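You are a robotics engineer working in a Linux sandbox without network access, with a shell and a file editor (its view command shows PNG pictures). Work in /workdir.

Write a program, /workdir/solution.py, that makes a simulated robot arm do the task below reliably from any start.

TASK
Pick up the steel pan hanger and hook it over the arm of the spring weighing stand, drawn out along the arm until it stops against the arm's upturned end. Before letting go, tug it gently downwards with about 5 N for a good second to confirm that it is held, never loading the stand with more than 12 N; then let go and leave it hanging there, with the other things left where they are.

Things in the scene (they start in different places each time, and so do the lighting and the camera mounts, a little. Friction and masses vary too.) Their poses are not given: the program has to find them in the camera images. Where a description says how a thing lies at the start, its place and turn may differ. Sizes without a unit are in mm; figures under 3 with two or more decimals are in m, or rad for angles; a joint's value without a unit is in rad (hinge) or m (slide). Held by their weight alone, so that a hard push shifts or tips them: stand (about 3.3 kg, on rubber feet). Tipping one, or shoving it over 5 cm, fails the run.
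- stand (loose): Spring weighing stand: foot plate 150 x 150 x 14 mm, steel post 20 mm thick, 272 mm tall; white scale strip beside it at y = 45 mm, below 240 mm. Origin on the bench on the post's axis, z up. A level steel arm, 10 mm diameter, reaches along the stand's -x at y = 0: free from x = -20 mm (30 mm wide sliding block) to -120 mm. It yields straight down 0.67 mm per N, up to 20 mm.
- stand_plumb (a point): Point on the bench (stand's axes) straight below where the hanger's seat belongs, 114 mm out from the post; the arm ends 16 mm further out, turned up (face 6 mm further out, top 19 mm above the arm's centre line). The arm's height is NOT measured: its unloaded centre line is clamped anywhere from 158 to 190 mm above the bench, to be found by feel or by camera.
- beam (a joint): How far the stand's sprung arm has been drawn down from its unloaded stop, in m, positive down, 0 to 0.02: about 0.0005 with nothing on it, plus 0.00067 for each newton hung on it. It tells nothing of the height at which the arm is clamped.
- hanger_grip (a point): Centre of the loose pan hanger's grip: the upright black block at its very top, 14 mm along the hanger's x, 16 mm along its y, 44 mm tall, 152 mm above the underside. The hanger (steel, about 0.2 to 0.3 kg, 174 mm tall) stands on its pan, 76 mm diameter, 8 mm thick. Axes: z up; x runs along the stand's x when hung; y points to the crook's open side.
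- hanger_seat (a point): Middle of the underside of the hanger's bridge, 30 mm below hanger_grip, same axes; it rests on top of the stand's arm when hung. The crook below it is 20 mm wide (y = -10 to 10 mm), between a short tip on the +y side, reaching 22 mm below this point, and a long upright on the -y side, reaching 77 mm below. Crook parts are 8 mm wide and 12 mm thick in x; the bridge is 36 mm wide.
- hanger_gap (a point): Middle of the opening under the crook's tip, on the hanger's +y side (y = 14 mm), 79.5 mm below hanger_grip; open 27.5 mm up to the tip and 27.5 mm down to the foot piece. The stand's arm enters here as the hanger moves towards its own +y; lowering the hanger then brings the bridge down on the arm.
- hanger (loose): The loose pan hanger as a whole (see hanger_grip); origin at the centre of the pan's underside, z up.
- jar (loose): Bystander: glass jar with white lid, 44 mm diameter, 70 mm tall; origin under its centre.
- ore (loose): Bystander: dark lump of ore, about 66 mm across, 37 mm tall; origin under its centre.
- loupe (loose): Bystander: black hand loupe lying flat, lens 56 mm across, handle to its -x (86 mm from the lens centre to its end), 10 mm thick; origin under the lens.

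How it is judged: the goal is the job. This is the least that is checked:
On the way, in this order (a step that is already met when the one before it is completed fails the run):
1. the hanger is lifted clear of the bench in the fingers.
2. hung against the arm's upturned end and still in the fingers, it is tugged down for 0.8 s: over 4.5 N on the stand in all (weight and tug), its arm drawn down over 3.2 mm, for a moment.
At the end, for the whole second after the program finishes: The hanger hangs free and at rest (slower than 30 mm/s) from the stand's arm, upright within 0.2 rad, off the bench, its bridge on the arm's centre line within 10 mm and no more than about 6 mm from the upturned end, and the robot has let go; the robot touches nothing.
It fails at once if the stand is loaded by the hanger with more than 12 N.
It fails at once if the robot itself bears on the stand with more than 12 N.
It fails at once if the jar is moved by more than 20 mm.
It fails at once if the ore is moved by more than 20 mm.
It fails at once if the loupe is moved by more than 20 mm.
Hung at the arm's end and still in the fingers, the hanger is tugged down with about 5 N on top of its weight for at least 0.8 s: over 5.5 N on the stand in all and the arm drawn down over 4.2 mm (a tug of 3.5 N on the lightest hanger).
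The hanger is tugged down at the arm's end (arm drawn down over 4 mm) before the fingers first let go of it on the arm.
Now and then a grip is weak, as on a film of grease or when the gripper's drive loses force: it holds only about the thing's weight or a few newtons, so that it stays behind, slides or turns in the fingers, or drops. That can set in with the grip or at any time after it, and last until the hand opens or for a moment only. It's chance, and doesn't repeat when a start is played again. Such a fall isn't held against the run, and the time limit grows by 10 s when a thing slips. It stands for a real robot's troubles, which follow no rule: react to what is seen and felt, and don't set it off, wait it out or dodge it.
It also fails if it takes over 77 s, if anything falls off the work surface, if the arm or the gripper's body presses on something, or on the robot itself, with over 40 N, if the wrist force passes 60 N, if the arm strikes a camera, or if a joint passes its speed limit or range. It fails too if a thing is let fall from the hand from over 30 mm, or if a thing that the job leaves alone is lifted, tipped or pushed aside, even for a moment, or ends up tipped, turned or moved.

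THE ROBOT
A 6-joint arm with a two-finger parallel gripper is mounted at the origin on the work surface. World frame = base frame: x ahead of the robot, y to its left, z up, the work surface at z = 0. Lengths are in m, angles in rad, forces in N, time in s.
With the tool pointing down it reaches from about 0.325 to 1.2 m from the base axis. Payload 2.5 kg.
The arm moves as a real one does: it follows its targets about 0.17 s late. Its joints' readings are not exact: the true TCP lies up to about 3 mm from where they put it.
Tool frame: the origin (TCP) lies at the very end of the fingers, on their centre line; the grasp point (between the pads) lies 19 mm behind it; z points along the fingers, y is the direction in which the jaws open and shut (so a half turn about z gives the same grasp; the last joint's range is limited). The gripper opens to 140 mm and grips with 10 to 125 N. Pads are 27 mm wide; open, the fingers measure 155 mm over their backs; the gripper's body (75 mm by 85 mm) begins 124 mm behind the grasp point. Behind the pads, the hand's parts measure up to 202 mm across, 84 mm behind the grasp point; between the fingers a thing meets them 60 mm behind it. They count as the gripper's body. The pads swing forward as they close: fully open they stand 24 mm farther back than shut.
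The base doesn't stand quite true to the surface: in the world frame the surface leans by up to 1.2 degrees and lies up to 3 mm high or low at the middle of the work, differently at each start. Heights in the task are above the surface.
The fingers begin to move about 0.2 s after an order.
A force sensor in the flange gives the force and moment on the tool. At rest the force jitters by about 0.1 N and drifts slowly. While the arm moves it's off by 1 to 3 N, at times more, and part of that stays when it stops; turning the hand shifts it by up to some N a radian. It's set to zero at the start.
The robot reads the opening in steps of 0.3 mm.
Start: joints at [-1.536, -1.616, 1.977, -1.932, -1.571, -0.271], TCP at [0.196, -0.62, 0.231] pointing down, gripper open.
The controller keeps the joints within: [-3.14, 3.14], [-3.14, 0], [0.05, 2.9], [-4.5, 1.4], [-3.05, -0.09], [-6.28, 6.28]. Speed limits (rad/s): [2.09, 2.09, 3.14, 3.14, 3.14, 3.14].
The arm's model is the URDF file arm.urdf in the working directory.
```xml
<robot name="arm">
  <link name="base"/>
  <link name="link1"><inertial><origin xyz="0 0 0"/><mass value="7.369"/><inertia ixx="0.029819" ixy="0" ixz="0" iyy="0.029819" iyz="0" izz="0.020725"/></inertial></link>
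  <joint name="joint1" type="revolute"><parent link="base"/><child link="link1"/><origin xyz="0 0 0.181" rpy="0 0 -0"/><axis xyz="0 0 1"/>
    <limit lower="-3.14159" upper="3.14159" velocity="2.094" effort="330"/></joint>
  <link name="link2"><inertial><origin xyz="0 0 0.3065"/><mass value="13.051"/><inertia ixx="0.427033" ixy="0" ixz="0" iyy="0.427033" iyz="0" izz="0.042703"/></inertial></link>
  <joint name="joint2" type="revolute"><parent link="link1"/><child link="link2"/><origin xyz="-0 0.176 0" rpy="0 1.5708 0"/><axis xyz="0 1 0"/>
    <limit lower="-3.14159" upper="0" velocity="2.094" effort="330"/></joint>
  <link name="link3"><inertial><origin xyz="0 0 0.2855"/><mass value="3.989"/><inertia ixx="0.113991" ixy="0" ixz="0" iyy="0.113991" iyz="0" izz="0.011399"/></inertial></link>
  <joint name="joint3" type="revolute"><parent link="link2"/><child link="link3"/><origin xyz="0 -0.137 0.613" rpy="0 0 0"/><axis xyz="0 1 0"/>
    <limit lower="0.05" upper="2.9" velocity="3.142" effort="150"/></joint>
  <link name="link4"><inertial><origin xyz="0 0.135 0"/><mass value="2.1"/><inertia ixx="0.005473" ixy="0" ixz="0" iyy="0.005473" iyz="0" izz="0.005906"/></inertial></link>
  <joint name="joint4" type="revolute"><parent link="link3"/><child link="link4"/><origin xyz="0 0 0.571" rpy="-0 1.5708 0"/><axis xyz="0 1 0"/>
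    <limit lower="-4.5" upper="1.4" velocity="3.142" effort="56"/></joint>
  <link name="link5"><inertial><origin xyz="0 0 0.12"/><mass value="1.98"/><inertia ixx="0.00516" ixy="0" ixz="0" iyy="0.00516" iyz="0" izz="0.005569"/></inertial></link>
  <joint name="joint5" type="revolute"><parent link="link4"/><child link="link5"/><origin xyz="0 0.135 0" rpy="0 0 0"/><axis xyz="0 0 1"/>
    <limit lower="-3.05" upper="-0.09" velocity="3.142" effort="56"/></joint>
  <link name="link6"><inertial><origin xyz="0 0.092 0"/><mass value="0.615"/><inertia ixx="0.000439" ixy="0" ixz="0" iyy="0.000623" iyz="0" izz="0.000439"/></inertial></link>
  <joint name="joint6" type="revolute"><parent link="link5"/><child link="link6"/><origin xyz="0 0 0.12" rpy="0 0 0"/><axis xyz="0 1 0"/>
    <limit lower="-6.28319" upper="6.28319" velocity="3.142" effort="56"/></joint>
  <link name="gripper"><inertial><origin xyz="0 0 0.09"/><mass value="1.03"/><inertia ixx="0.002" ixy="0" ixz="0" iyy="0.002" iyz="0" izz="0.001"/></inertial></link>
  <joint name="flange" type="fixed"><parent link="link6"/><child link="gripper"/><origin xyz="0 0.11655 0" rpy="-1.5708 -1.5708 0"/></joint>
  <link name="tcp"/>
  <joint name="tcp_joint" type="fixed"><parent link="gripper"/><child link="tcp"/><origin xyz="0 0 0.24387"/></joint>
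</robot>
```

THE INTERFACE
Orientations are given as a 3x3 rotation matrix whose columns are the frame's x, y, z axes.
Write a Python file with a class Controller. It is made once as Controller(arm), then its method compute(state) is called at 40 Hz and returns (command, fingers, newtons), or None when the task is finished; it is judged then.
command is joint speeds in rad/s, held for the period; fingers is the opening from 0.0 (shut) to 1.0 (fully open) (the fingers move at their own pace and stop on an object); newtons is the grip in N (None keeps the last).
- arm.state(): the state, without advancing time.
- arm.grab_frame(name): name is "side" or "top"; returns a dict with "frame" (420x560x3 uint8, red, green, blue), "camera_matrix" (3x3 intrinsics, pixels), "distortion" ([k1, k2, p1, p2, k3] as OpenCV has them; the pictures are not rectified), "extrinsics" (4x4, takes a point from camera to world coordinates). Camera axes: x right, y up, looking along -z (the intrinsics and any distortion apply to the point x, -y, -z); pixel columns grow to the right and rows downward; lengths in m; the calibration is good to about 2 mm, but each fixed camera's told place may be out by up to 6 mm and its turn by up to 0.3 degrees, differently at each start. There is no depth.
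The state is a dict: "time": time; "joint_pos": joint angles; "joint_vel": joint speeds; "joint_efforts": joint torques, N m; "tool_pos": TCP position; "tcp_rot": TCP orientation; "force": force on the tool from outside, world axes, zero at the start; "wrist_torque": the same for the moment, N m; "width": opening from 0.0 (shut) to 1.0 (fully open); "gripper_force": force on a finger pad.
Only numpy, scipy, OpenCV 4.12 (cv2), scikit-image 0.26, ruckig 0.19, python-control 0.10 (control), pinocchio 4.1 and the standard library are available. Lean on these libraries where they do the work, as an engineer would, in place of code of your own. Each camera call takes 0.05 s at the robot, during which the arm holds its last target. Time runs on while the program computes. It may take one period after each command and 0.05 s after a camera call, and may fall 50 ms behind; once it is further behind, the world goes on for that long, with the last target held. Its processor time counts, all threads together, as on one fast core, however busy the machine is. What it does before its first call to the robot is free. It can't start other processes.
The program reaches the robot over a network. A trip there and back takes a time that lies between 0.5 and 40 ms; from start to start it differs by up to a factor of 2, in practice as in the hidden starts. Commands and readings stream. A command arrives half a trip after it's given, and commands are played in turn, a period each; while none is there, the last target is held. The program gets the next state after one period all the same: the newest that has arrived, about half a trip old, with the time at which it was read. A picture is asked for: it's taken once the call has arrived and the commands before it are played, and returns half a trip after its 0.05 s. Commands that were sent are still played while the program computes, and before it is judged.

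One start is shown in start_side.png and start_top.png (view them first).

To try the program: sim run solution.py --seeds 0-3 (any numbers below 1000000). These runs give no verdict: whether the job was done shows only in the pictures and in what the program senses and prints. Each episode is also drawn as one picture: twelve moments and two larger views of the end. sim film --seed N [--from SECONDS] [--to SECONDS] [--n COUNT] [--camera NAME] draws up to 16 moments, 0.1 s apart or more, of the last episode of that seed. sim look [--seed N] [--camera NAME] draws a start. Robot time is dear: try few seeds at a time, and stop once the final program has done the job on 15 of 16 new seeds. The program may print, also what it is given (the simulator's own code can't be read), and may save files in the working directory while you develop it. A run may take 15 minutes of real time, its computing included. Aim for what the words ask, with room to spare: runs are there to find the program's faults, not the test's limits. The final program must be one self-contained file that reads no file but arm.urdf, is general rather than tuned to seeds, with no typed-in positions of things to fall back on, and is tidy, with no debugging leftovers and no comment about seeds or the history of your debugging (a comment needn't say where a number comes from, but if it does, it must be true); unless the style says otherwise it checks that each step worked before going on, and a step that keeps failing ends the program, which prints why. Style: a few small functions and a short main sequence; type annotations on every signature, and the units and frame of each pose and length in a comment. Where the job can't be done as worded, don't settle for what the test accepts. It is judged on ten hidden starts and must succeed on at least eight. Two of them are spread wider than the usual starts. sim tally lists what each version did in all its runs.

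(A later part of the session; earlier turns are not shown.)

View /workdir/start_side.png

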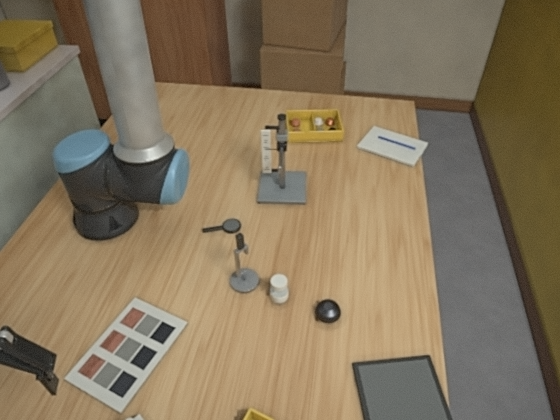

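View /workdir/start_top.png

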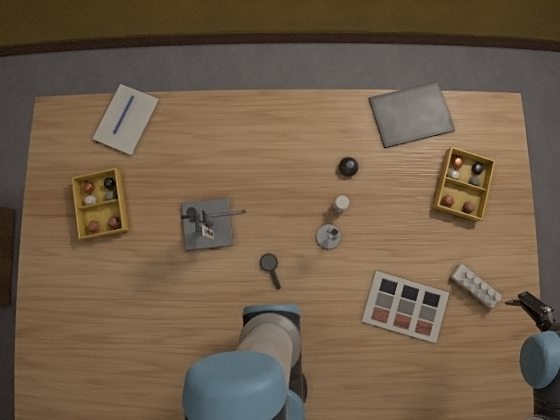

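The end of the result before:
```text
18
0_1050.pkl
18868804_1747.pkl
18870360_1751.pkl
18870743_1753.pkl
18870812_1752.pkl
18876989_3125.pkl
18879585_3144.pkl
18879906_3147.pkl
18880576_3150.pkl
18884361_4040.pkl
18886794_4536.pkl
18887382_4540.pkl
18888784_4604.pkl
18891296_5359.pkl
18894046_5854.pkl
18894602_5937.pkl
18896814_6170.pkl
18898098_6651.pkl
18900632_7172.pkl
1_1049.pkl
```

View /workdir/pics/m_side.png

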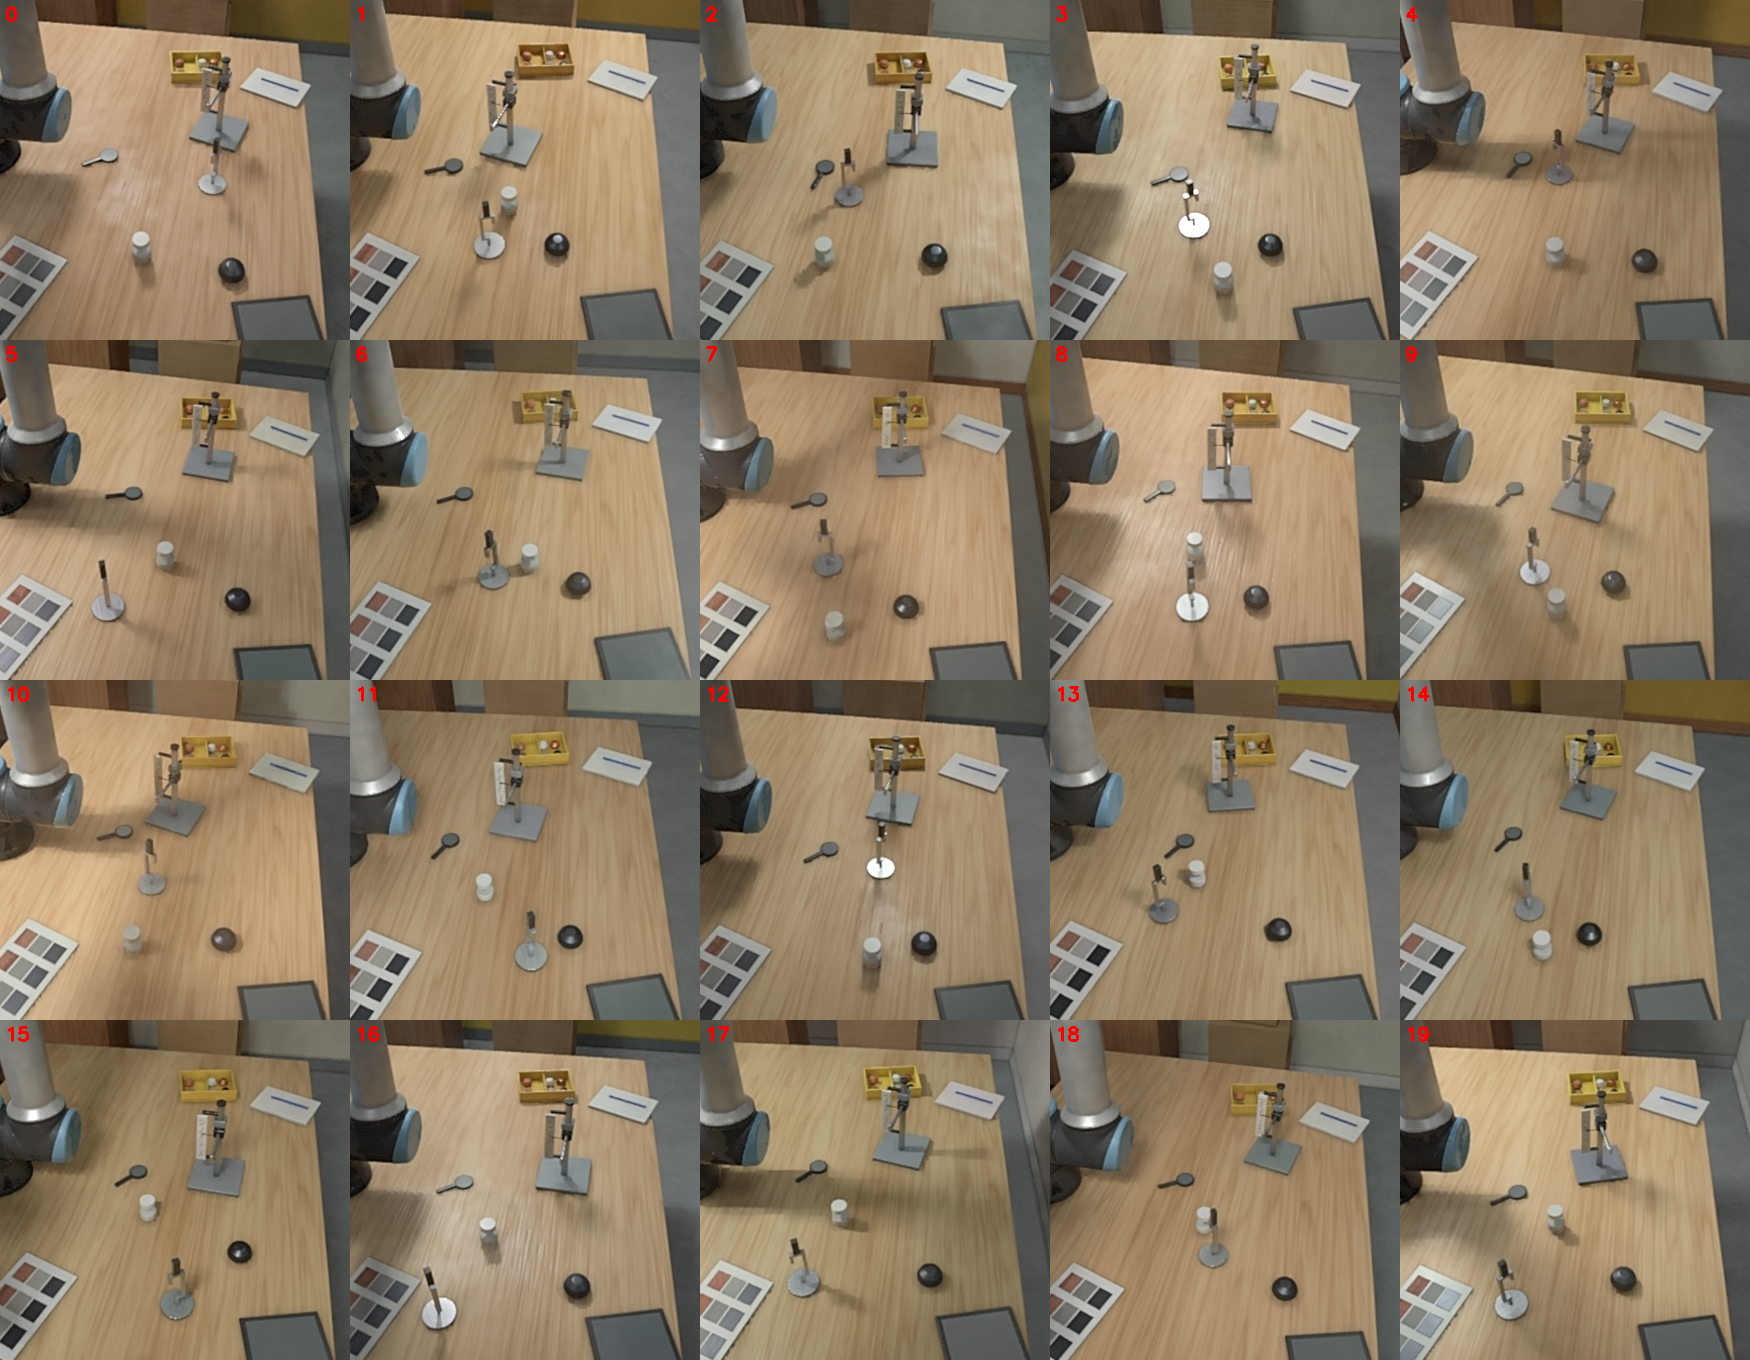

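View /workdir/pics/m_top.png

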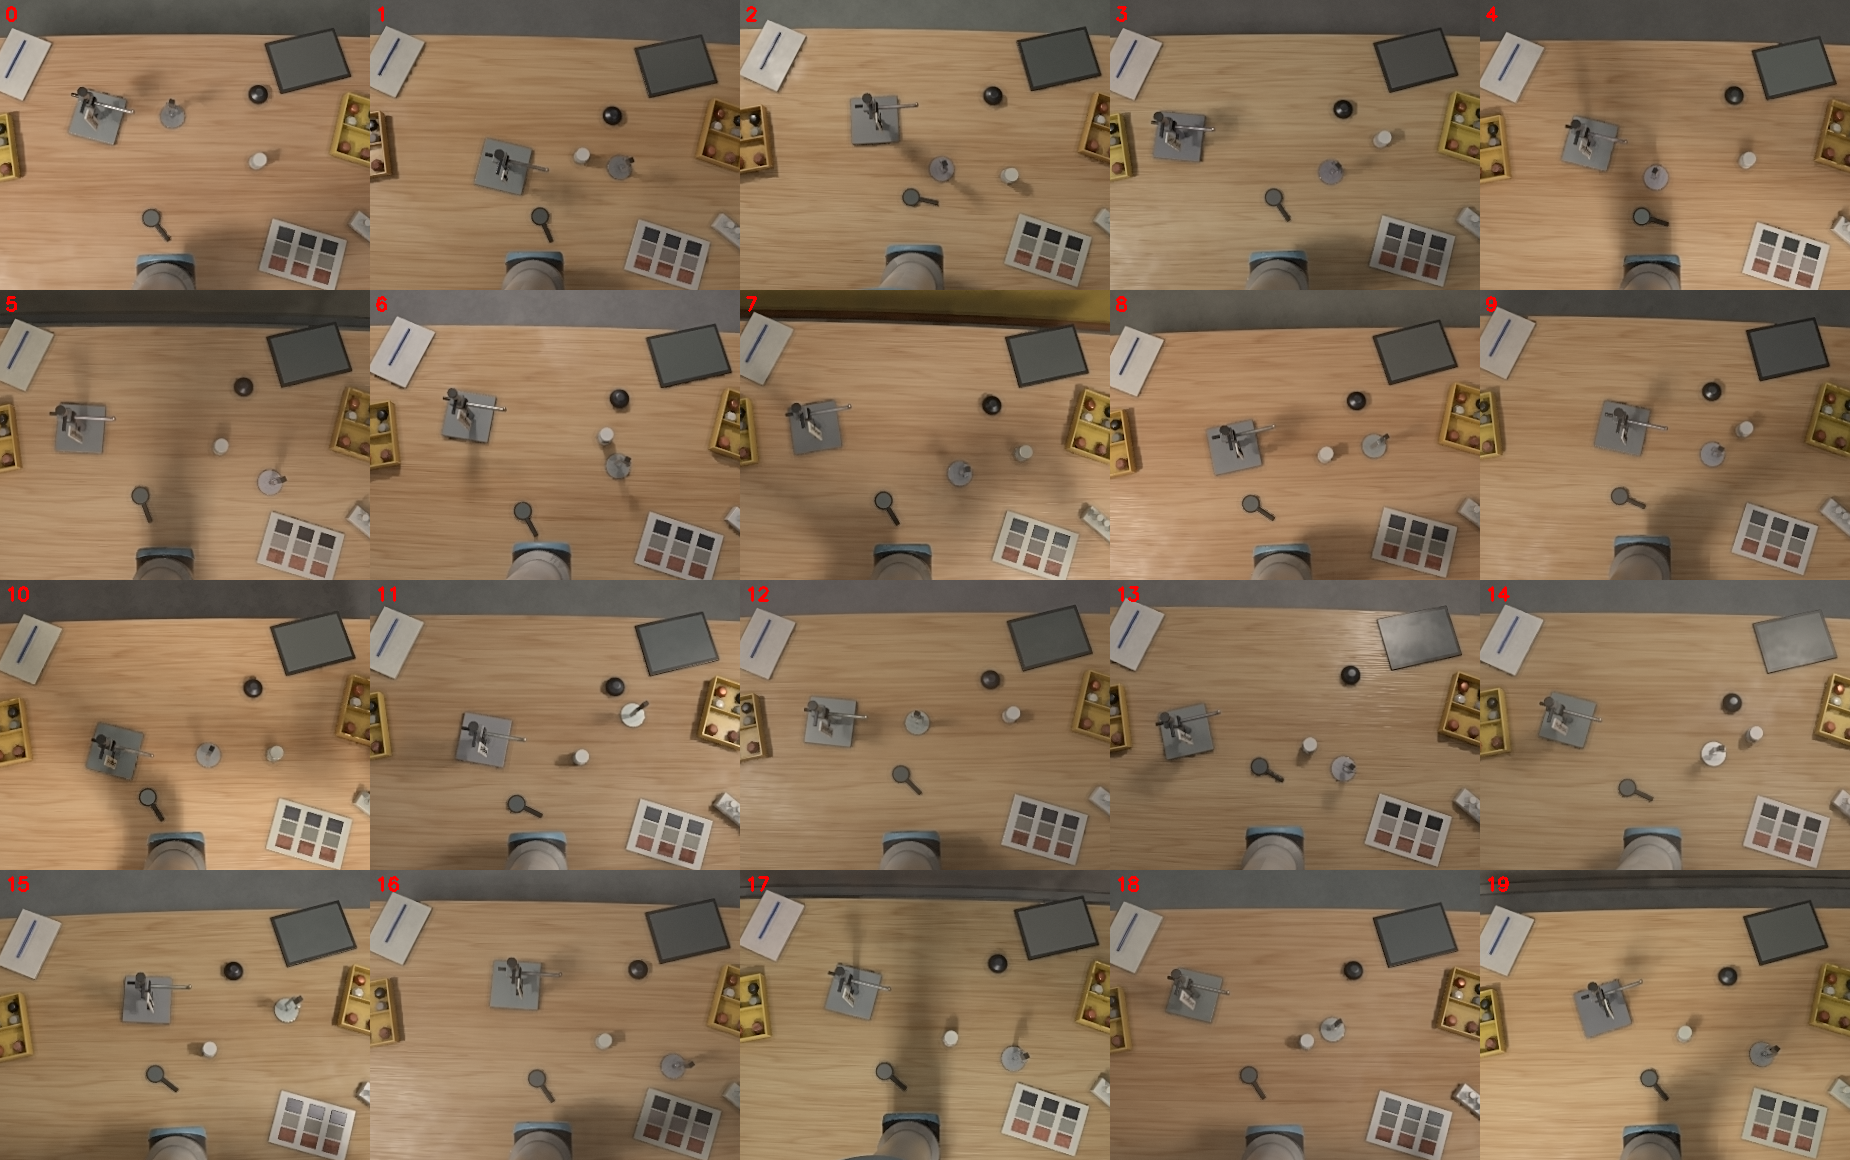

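```bash
cd /workdir; cat > dev.py <<'E'
import pickle,glob,cv2,numpy as np
P=sorted(glob.glob('data/*.pkl'))
def load(i):
    d=pickle.load(open(P[i],'rb'));o={}
    for n in('side','top'):
        o[n]=dict(d[n][0]); o[n]['frame']=np.mean([f['frame'] for f in d[n]],0).astype(np.float32)
    return o
E
cat > z.py <<'E'
from dev import *
H=[(212,168),(138,232),(148,178),(143,210),(158,158),(106,252),(141,222),(127,208),(142,252),(134,218),(151,188),(181,262),(181,172),(111,215),(128,212),(177,268),(86,280),(102,248)]
S=[(218,100),(158,115),(213,118),(202,90),(206,105),(209,95),(212,95),(200,92),(177,112),(183,130)]
ims=[];ims2=[]
for i,(u,v) in enumerate(H):
    f=load(i)['side']['frame'][...,::-1]
    ims.append(cv2.resize(f[v+60-40:v+60+35,u+110-22:u+110+22],None,fx=5,fy=5,interpolation=cv2.INTER_CUBIC))
cv2.imwrite('pics/z.png',np.vstack([np.hstack(ims[:9]),np.hstack(ims[9:])]))
for i,(u,v) in enumerate(S):
    f=load(i)['side']['frame'][...,::-1]
    ims2.append(cv2.resize(f[v+60-52:v+60+52,u+110-32:u+110+32],None,fx=6,fy=6,interpolation=cv2.INTER_CUBIC))
cv2.imwrite('pics/z2.png',np.vstack([np.hstack(ims2[:5]),np.hstack(ims2[5:])]))
E
python z.py; ls pics
```

View /workdir/pics/z.png

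View /workdir/pics/z2.png

```text
c0.png
c1.png
look_1.png
look_2.png
m_side.png
m_top.png
z.png
z2.png
[ WARN:0@1.659] global loadsave.cpp:1063 imwrite_ Unsupported depth image for selected encoder is fallbacked to CV_8U.
```

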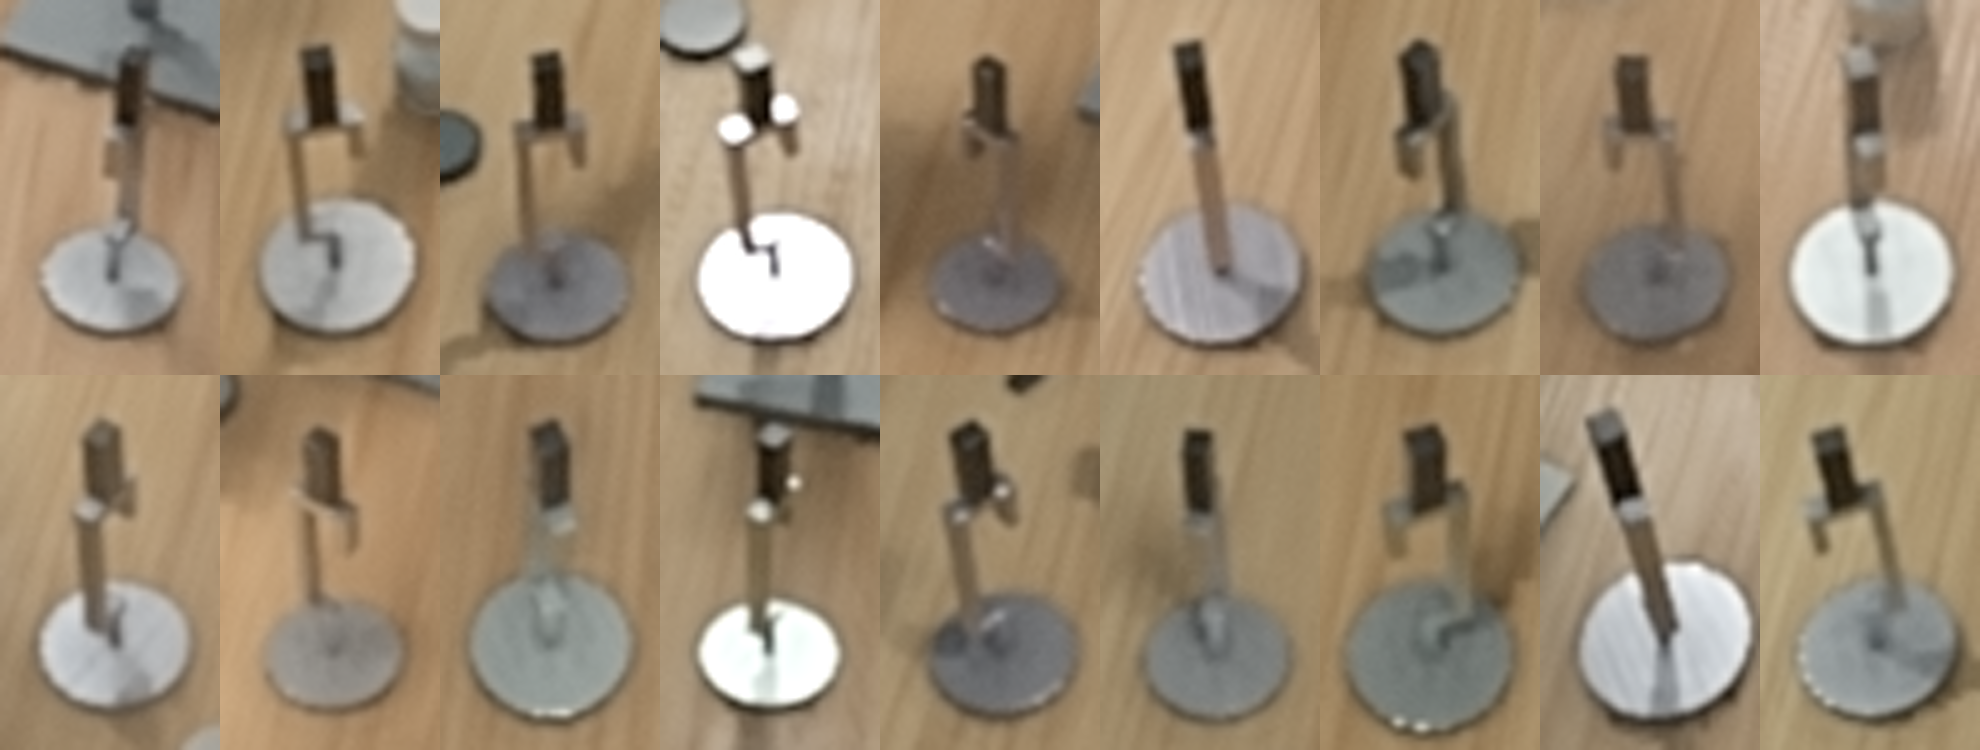

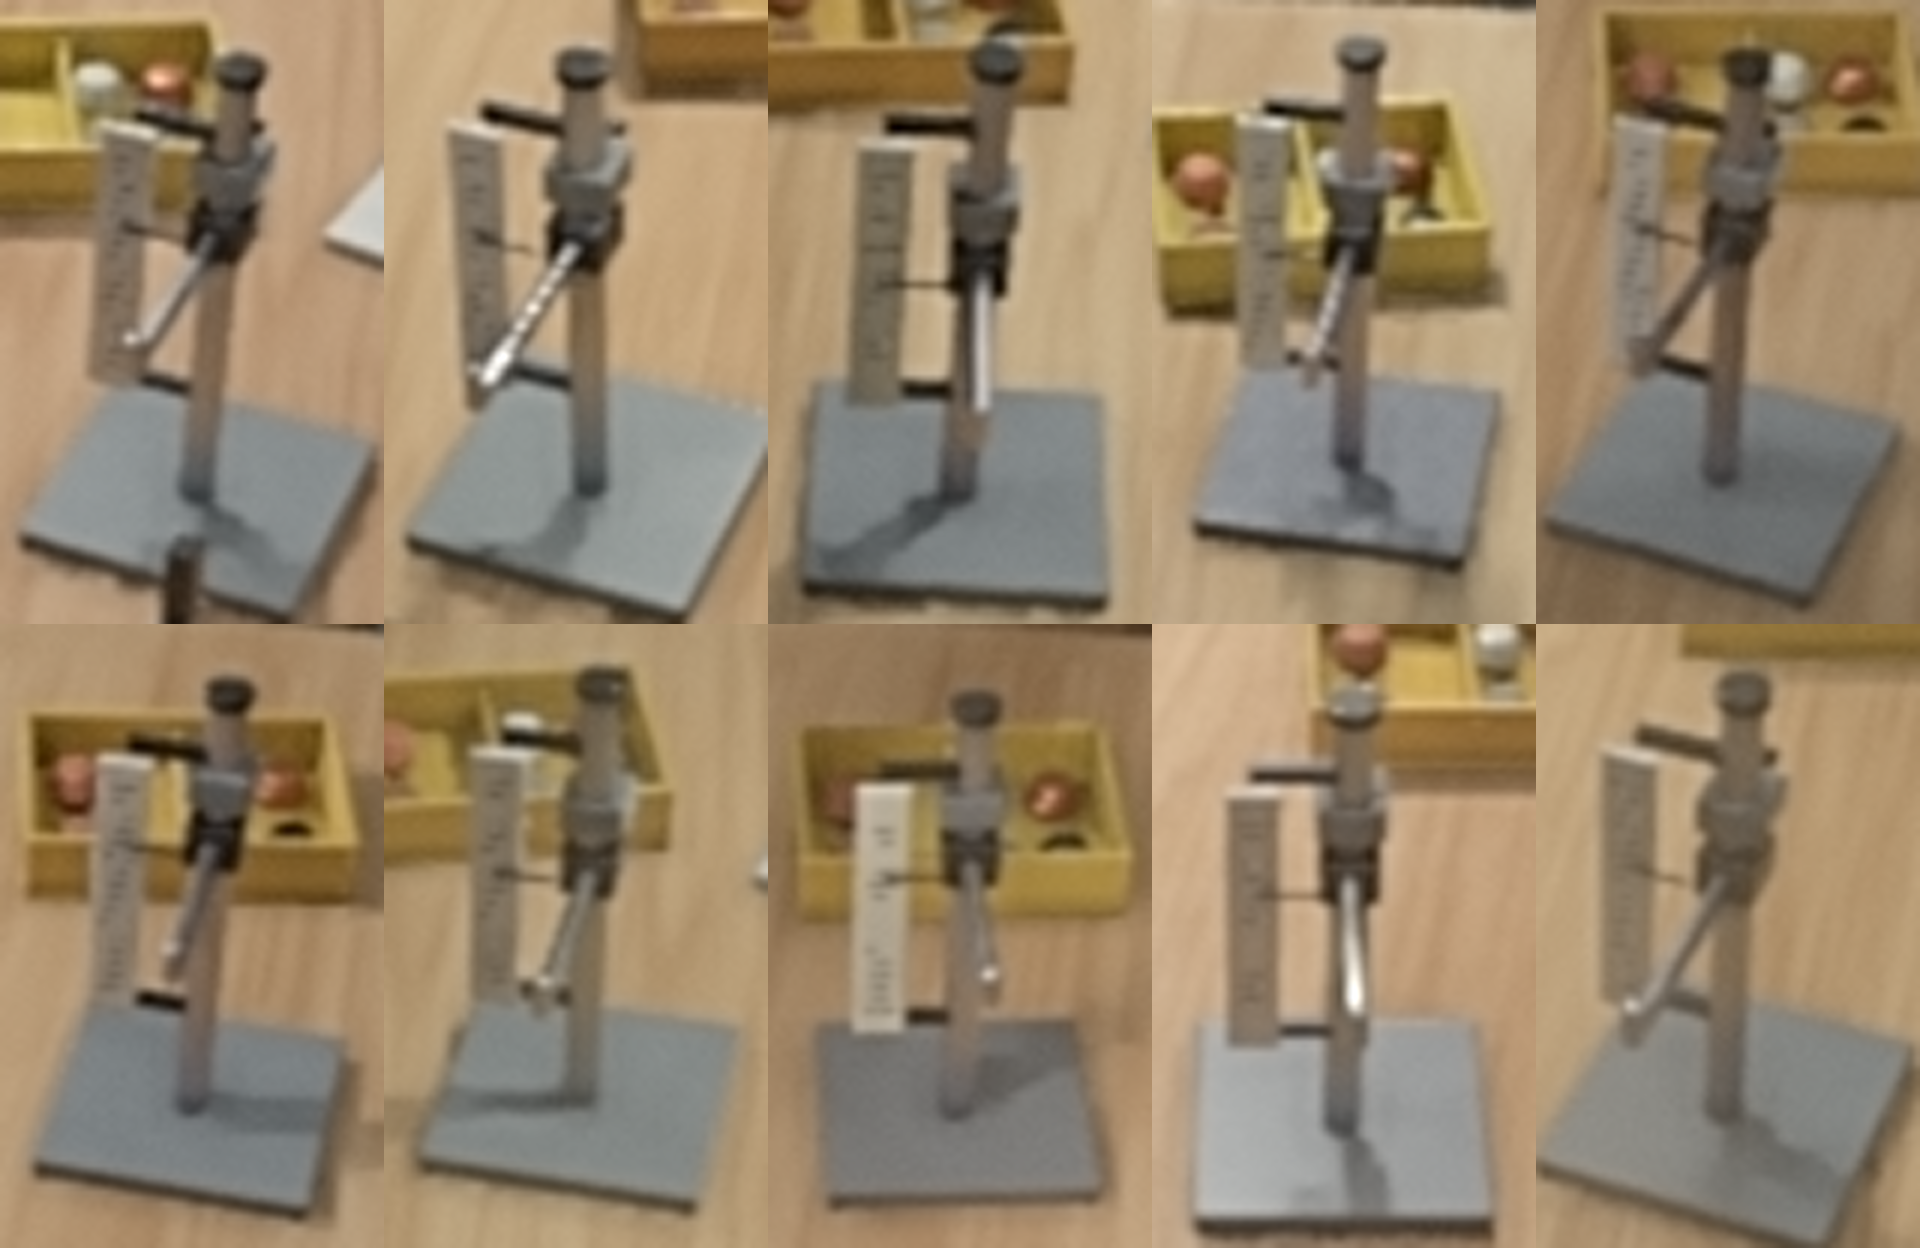

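```bash
cd /workdir; cat > vis.py <<'E'
from __future__ import annotations
from dataclasses import dataclass
from typing import Callable
import cv2, numpy as np
from scipy.optimize import least_squares
from scipy.spatial.transform import Rotation
cv2.setNumThreads(1)
Array=np.ndarray
MM=1e-3
class View:
    def __init__(self, shot):
        self.image=shot['frame']; self.K=shot['camera_matrix']; self.dist=np.asarray(shot['distortion'],float)
        self.centre=shot['extrinsics'][:3,3].copy(); self.rot=shot['extrinsics'][:3,:3]*[1,-1,-1]
    def project(self,p):
        c=(p-self.centre)@self.rot; xy=c[...,:2]/c[...,2:]
        r2=(xy**2).sum(-1,keepdims=True); k1,k2,_,_,k3=self.dist
        return xy*(1+r2*(k1+r2*(k2+r2*k3)))*np.diag(self.K)[:2]+self.K[:2,2]

def box(paint,x,y,z):
    ring=np.array([[x[0],y[0]],[x[1],y[0]],[x[1],y[1]],[x[0],y[1]]])
    return prism(paint,ring,z,2)
def rod(paint,radius,span,axis=2,at=(0,0),n=12):
    a=(np.arange(n)+.5)*2*np.pi/n
    return prism(paint,np.c_[np.cos(a),np.sin(a)]*radius*np.sqrt(2*np.pi/n/np.sin(2*np.pi/n))+at,span,axis)
def prism(paint,ring,span,axis):
    n=len(ring)
    lo,hi=(np.roll(np.c_[ring,np.full(n,s)],axis+1,1)*MM for s in span)
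    faces=[(f'{paint} lo',lo[::-1]),(f'{paint} hi',hi)]
    for i in range(n):
        j=(i+1)%n
        faces.append((f'{paint} {i*min(n,6)//n}',np.array([lo[i],lo[j],hi[j],hi[i]])))
    return faces
class Shape:
    def __init__(self,*solids):
        faces=[f for s in solids for f in s]
        names=sorted({n for n,_ in faces}); self.names=names
        self.shade=[names.index(n)+1 for n,_ in faces]
        self.points=np.vstack([p for _,p in faces])
        self.ends=np.cumsum([len(p) for _,p in faces]); self.starts=np.r_[0,self.ends[:-1]]
        self.rides=np.concatenate([[n.startswith('^')]*len(p) for n,p in faces])
def place(shape,pose):
    p=shape.points.copy(); p[shape.rides,2]+=pose[6]
    return Rotation.from_euler('ZYX',pose[3:6]).apply(p)+pose[:3]
HANGER=Shape(rod('pan',38,(0,8),n=24),rod('stem',4,(8,37),n=6),box('crook',(-6,6),(-18,4),(37,45)),
  box('crook',(-6,6),(-18,-10),(45,122)),box('crook',(-6,6),(10,18),(100,122)),box('crook',(-6,6),(-18,18),(122,130)),box('grip',(-7,7),(-8,8),(130,174)))
G=dict(p0=0,p1=14,bx0=-20,bx1=15,bz0=-15,bz1=15,cx0=-17,cx1=17,cy=17,cz0=24,cz1=44,sx=-12,sy0=33,sy1=57,sz0=80,sz1=240,cr=13,ct=272,st=4)
def stand(g):
  return Shape(box('plate',(-75,75),(-75,75),(g['p0'],g['p1'])),rod('post',10,(14,160)),
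   box('strip',(g['sx'],g['sx']+g['st']),(g['sy0'],g['sy1']),(g['sz0'],g['sz1'])),
   box('^block',(g['bx0'],g['bx1']),(-15,15),(g['bz0'],g['bz1'])),box('^clamp',(g['cx0'],g['cx1']),(-g['cy'],g['cy']),(g['cz0'],g['cz1'])),
   rod('post',10,(225,266)),rod('cap',g['cr'],(g['ct']-7,g['ct'])),
   rod('^arm',5,(-125,-20),0,n=6),rod('^end',5,(-5,19),at=(-125,0),n=6))
STAND=stand(G)
SS=4
def blur(a): return cv2.GaussianBlur(a,(5,5),0.8)
class Patch:
    def __init__(self,view,shape,poses,empty=None,margin=4):
        self.view,self.shape=view,shape
        px=np.vstack([view.project(place(shape,p)) for p in poses])
        self.lo=np.maximum(px.min(0).astype(int)-margin-4,0); hi=np.minimum(px.max(0).astype(int)+margin+5,view.image.shape[1::-1])
        self.w,self.h=hi-self.lo
        win=np.s_[self.lo[1]:hi[1],self.lo[0]:hi[0]]
        crop=view.image[win]
        self.cell=(np.arange(self.h*SS)[:,None]//SS*self.w+np.arange(self.w*SS)//SS).ravel()
        mask=np.any([self.draw(p) for p in poses],0)[SS//2::SS,SS//2::SS].astype(np.uint8)
        mask=cv2.dilate(mask,cv2.getStructuringElement(cv2.MORPH_ELLIPSE,(2*margin+1,)*2))
        back=cv2.inpaint(crop.round().astype(np.uint8),mask,3,cv2.INPAINT_TELEA).astype(np.float32) if empty is None else empty[win]
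        self.keep=np.flatnonzero(mask)
        self.back=blur(back).reshape(-1,3)[self.keep]
        self.seen=cv2.GaussianBlur(crop,(5,5),0.6).reshape(-1,3)[self.keep]
    def draw(self,pose):
        s=self.shape
        px=(self.view.project(place(s,pose))-self.lo+.5)*SS-.5
        a,b=px[s.starts+1]-px[s.starts],px[s.starts+2]-px[s.starts]
        px=np.round(px*16).astype(np.int32)
        labels=np.zeros((self.h*SS,self.w*SS),np.uint8)
        for f in np.flatnonzero(a[:,0]*b[:,1]<a[:,1]*b[:,0]):
            cv2.fillConvexPoly(labels,px[s.starts[f]:s.ends[f]],s.shade[f],cv2.LINE_8,4)
        return labels
    def residual(self,pose):
        labels=self.draw(pose).ravel(); on=np.flatnonzero(labels)
        used=np.bincount(labels[on],minlength=2)>0; used[1]=True; n=used.sum()
        cover=np.bincount(self.cell[on]*n+(np.cumsum(used)-1)[labels[on]],minlength=self.h*self.w*n).astype(np.float32)/SS**2
        cover=blur(cover.reshape(self.h,self.w,n)).reshape(-1,n)[self.keep]
        rest=self.seen-self.back*(1-cover.sum(1,keepdims=True))
        col=np.linalg.solve(cover.T@cover+0.02*np.eye(n),cover.T@rest+0.02*100).clip(0,300)
        r=rest-cover@col
        self.last=r
        r=(r@MIX).ravel()/8
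        return r/(1+r*r/4)**.25
MIX=np.array([[1/3,1/3,1/3],[1,0,-1]]).T
STEP=np.array([.0007,.0007,.0007,.02,.01,.01,.001])
def fit(patches,pose,free,iters=8,step=STEP):
    pose=np.array(pose,float); free=list(free); B=np.diag(step)[free]
    f=lambda u: np.concatenate([p.residual(pose+u@B) for p in patches])
    jac=lambda u: np.array([(f(u+e)-f(u-e))/2 for e in np.eye(len(u))]).T
    u=np.zeros(len(free)); r=f(u)
    for _ in range(iters):
        J=jac(u); d=-np.linalg.solve(J.T@J+1e-1*np.eye(len(u)),J.T@r)
        best=min(((f(u+k*d),k) for k in (1,2.5)),key=lambda t:t[0]@t[0])
        if best[0]@best[0]>=r@r: break
        r=best[0];u=u+best[1]*d
        if np.abs(d).max()<.1: break
    return pose+u@B,r@r

CELL=.003
GX,GY=np.meshgrid(np.arange(.25,1.05,CELL),np.arange(-.6,.6,CELL),indexing='ij')
def flat(view,z):
    px=view.project(np.dstack([GX,GY,np.full_like(GX,z)])).astype(np.float32)
    return cv2.remap(view.image,px,None,cv2.INTER_LINEAR,borderMode=cv2.BORDER_REPLICATE)
def greyness(view,z):
    im=flat(view,z); warm=(im[...,0]-im[...,2])/(im.sum(2)+20)
    w8=np.clip(warm*600,0,255).astype(np.uint8)
    wood=np.maximum(cv2.medianBlur(w8,121),.7*np.median(w8))/600
    return np.clip((0.8-warm/wood)/.4,0,1).astype(np.float32)
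def match(grey,inside,outside):
    k=inside/inside.sum()-outside/outside.sum()
    return cv2.filter2D(grey,-1,k.astype(np.float32))
def peaks(score,n):
    idx=np.argwhere(score==cv2.dilate(score,np.ones((15,15))))
    idx=idx[np.argsort(-score[tuple(idx.T)])[:n]]
    return [(GX[i,j],GY[i,j],score[i,j]) for i,j in idx]
KX,KY=np.mgrid[-45:46,-45:46]*CELL
def coarse_stand(greys):
    out=[]
    for yaw in np.radians(np.arange(0,90,7.5)):
        c,s=np.cos(yaw),np.sin(yaw); d=np.maximum(abs(c*KX+s*KY),abs(c*KY-s*KX))
        sc=sum(match(g,(d<.073)&(d>.04),(d>.079)&(d<.097)) for g in greys)/2
        out+=[(*p,yaw) for p in peaks(sc,3)]
    return sorted(out,key=lambda t:-t[2])
def coarse_hanger(greys):
    d=np.hypot(KX,KY)
    return peaks(sum(match(g,(d<.037)&(d>.025),(d>.04)&(d<.05)) for g in greys)/2,5)
E
cat > t1.py <<'E'
from dev import *; from vis import *; import time
ims=[]
for i in range(20):
    d=load(i);t=time.process_time()
    V=[View(d[n]) for n in('side','top')]
    g=[greyness(v,.011) for v in V]
    s=coarse_stand(g);h=coarse_hanger(g)
    other=[q for q in s if np.hypot(q[0]-s[0][0],q[1]-s[0][1])>.05][0]
    print(i,np.round(s[0],2),np.round(other,2),np.round(h[:3],2).tolist(),round(time.process_time()-t,2))
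    if i<20: ims.append(np.dstack([g[0],g[1],g[1]])*255)
cv2.imwrite('pics/z.png',np.vstack([np.hstack(ims[k:k+5]) for k in range(0,20,5)]).astype(np.uint8))
E
OMP_NUM_THREADS=1 python t1.py
```

View /workdir/pics/z.png

```text
0 [0.67 0.23 0.89 1.31] [ 0.26 -0.36  0.67  1.31] [[0.67, -0.01, 0.79], [0.33, -0.59, 0.4], [0.7, 0.18, 0.39]] 0.55
1 [0.51 0.12 0.92 1.31] [ 0.26 -0.36  0.6   1.31] [[0.52, -0.25, 0.88], [0.34, -0.58, 0.41], [0.55, 0.07, 0.4]] 0.53
2 [0.64 0.14 0.93 0.13] [0.82 0.51 0.67 1.18] [[0.49, -0.07, 0.8], [0.6, 0.18, 0.41], [0.68, 0.19, 0.4]] 0.58
3 [0.6  0.33 0.89 1.44] [ 0.26 -0.36  0.65  1.31] [[0.48, -0.15, 0.77], [0.56, 0.29, 0.4], [0.78, -0.38, 0.38]] 0.61
4 [0.59 0.22 0.93 1.31] [ 0.25 -0.36  0.7   1.31] [[0.48, 0.0, 0.93], [0.33, -0.6, 0.47], [0.25, -0.5, 0.46]] 0.52
5 [0.6  0.29 0.91 0.  ] [0.82 0.51 0.63 1.18] [[0.44, -0.31, 0.84], [0.33, -0.6, 0.57], [0.56, 0.25, 0.39]] 0.53
6 [0.63 0.26 0.9  1.44] [ 0.26 -0.36  0.67  1.31] [[0.49, -0.21, 0.91], [0.79, -0.38, 0.39], [0.59, 0.23, 0.38]] 0.53
7 [0.59 0.29 0.9  0.13] [ 0.26 -0.37  0.68  1.31] [[0.46, -0.16, 0.82], [0.55, 0.32, 0.4], [0.31, -0.34, 0.39]] 0.53
8 [0.55 0.15 0.88 0.26] [ 0.26 -0.36  0.66  1.31] [[0.54, -0.28, 0.8], [0.34, -0.6, 0.42], [0.58, 0.2, 0.38]] 0.52
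9 [0.57 0.09 0.87 1.44] [ 0.26 -0.36  0.68  1.31] [[0.5, -0.19, 0.84], [0.33, -0.6, 0.46], [0.25, -0.5, 0.4]] 0.52
10 [0.5  0.2  0.91 1.31] [ 0.26 -0.36  0.67  1.31] [[0.48, -0.09, 0.8], [0.33, -0.6, 0.52], [0.55, 0.23, 0.39]] 0.54
11 [0.53 0.18 0.88 1.44] [ 0.26 -0.36  0.68  1.31] [[0.61, -0.29, 0.89], [0.31, -0.33, 0.39], [0.78, -0.37, 0.37]] 0.61
12 [0.58 0.27 0.88 1.44] [ 0.26 -0.36  0.67  1.31] [[0.58, -0.01, 0.74], [0.88, -0.36, 0.37], [0.31, -0.33, 0.37]] 0.55
13 [0.53 0.29 0.87 0.26] [ 0.26 -0.36  0.64  1.31] [[0.42, -0.2, 0.68], [0.79, -0.38, 0.37], [0.48, 0.33, 0.37]] 0.53
14 [0.58 0.29 0.92 1.31] [ 0.26 -0.36  0.64  1.31] [[0.48, -0.17, 0.8], [0.63, 0.33, 0.39], [0.53, 0.26, 0.37]] 0.54
15 [0.65 0.09 0.92 0.  ] [0.82 0.5  0.71 1.18] [[0.6, -0.34, 0.89], [0.33, -0.6, 0.55], [0.6, 0.05, 0.4]] 0.53
16 [0.66 0.11 0.94 0.  ] [ 0.26 -0.36  0.62  1.31] [[0.42, -0.39, 0.6], [0.76, 0.5, 0.4], [0.7, 0.15, 0.39]] 0.8
17 [0.63 0.22 0.87 1.31] [ 0.26 -0.36  0.68  1.31] [[0.42, -0.29, 0.94], [0.31, -0.33, 0.39], [0.79, -0.37, 0.37]] 0.7
18 [0.65 0.28 0.89 1.31] [0.82 0.52 0.59 1.18] [[0.54, -0.16, 0.73], [0.77, 0.5, 0.39], [0.7, 0.32, 0.38]] 0.78
19 [0.61 0.16 0.84 0.26] [ 0.26 -0.36  0.64  1.31] [[0.45, -0.34, 0.63], [0.52, -0.07, 0.35], [0.56, 0.19, 0.33]] 0.52
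```

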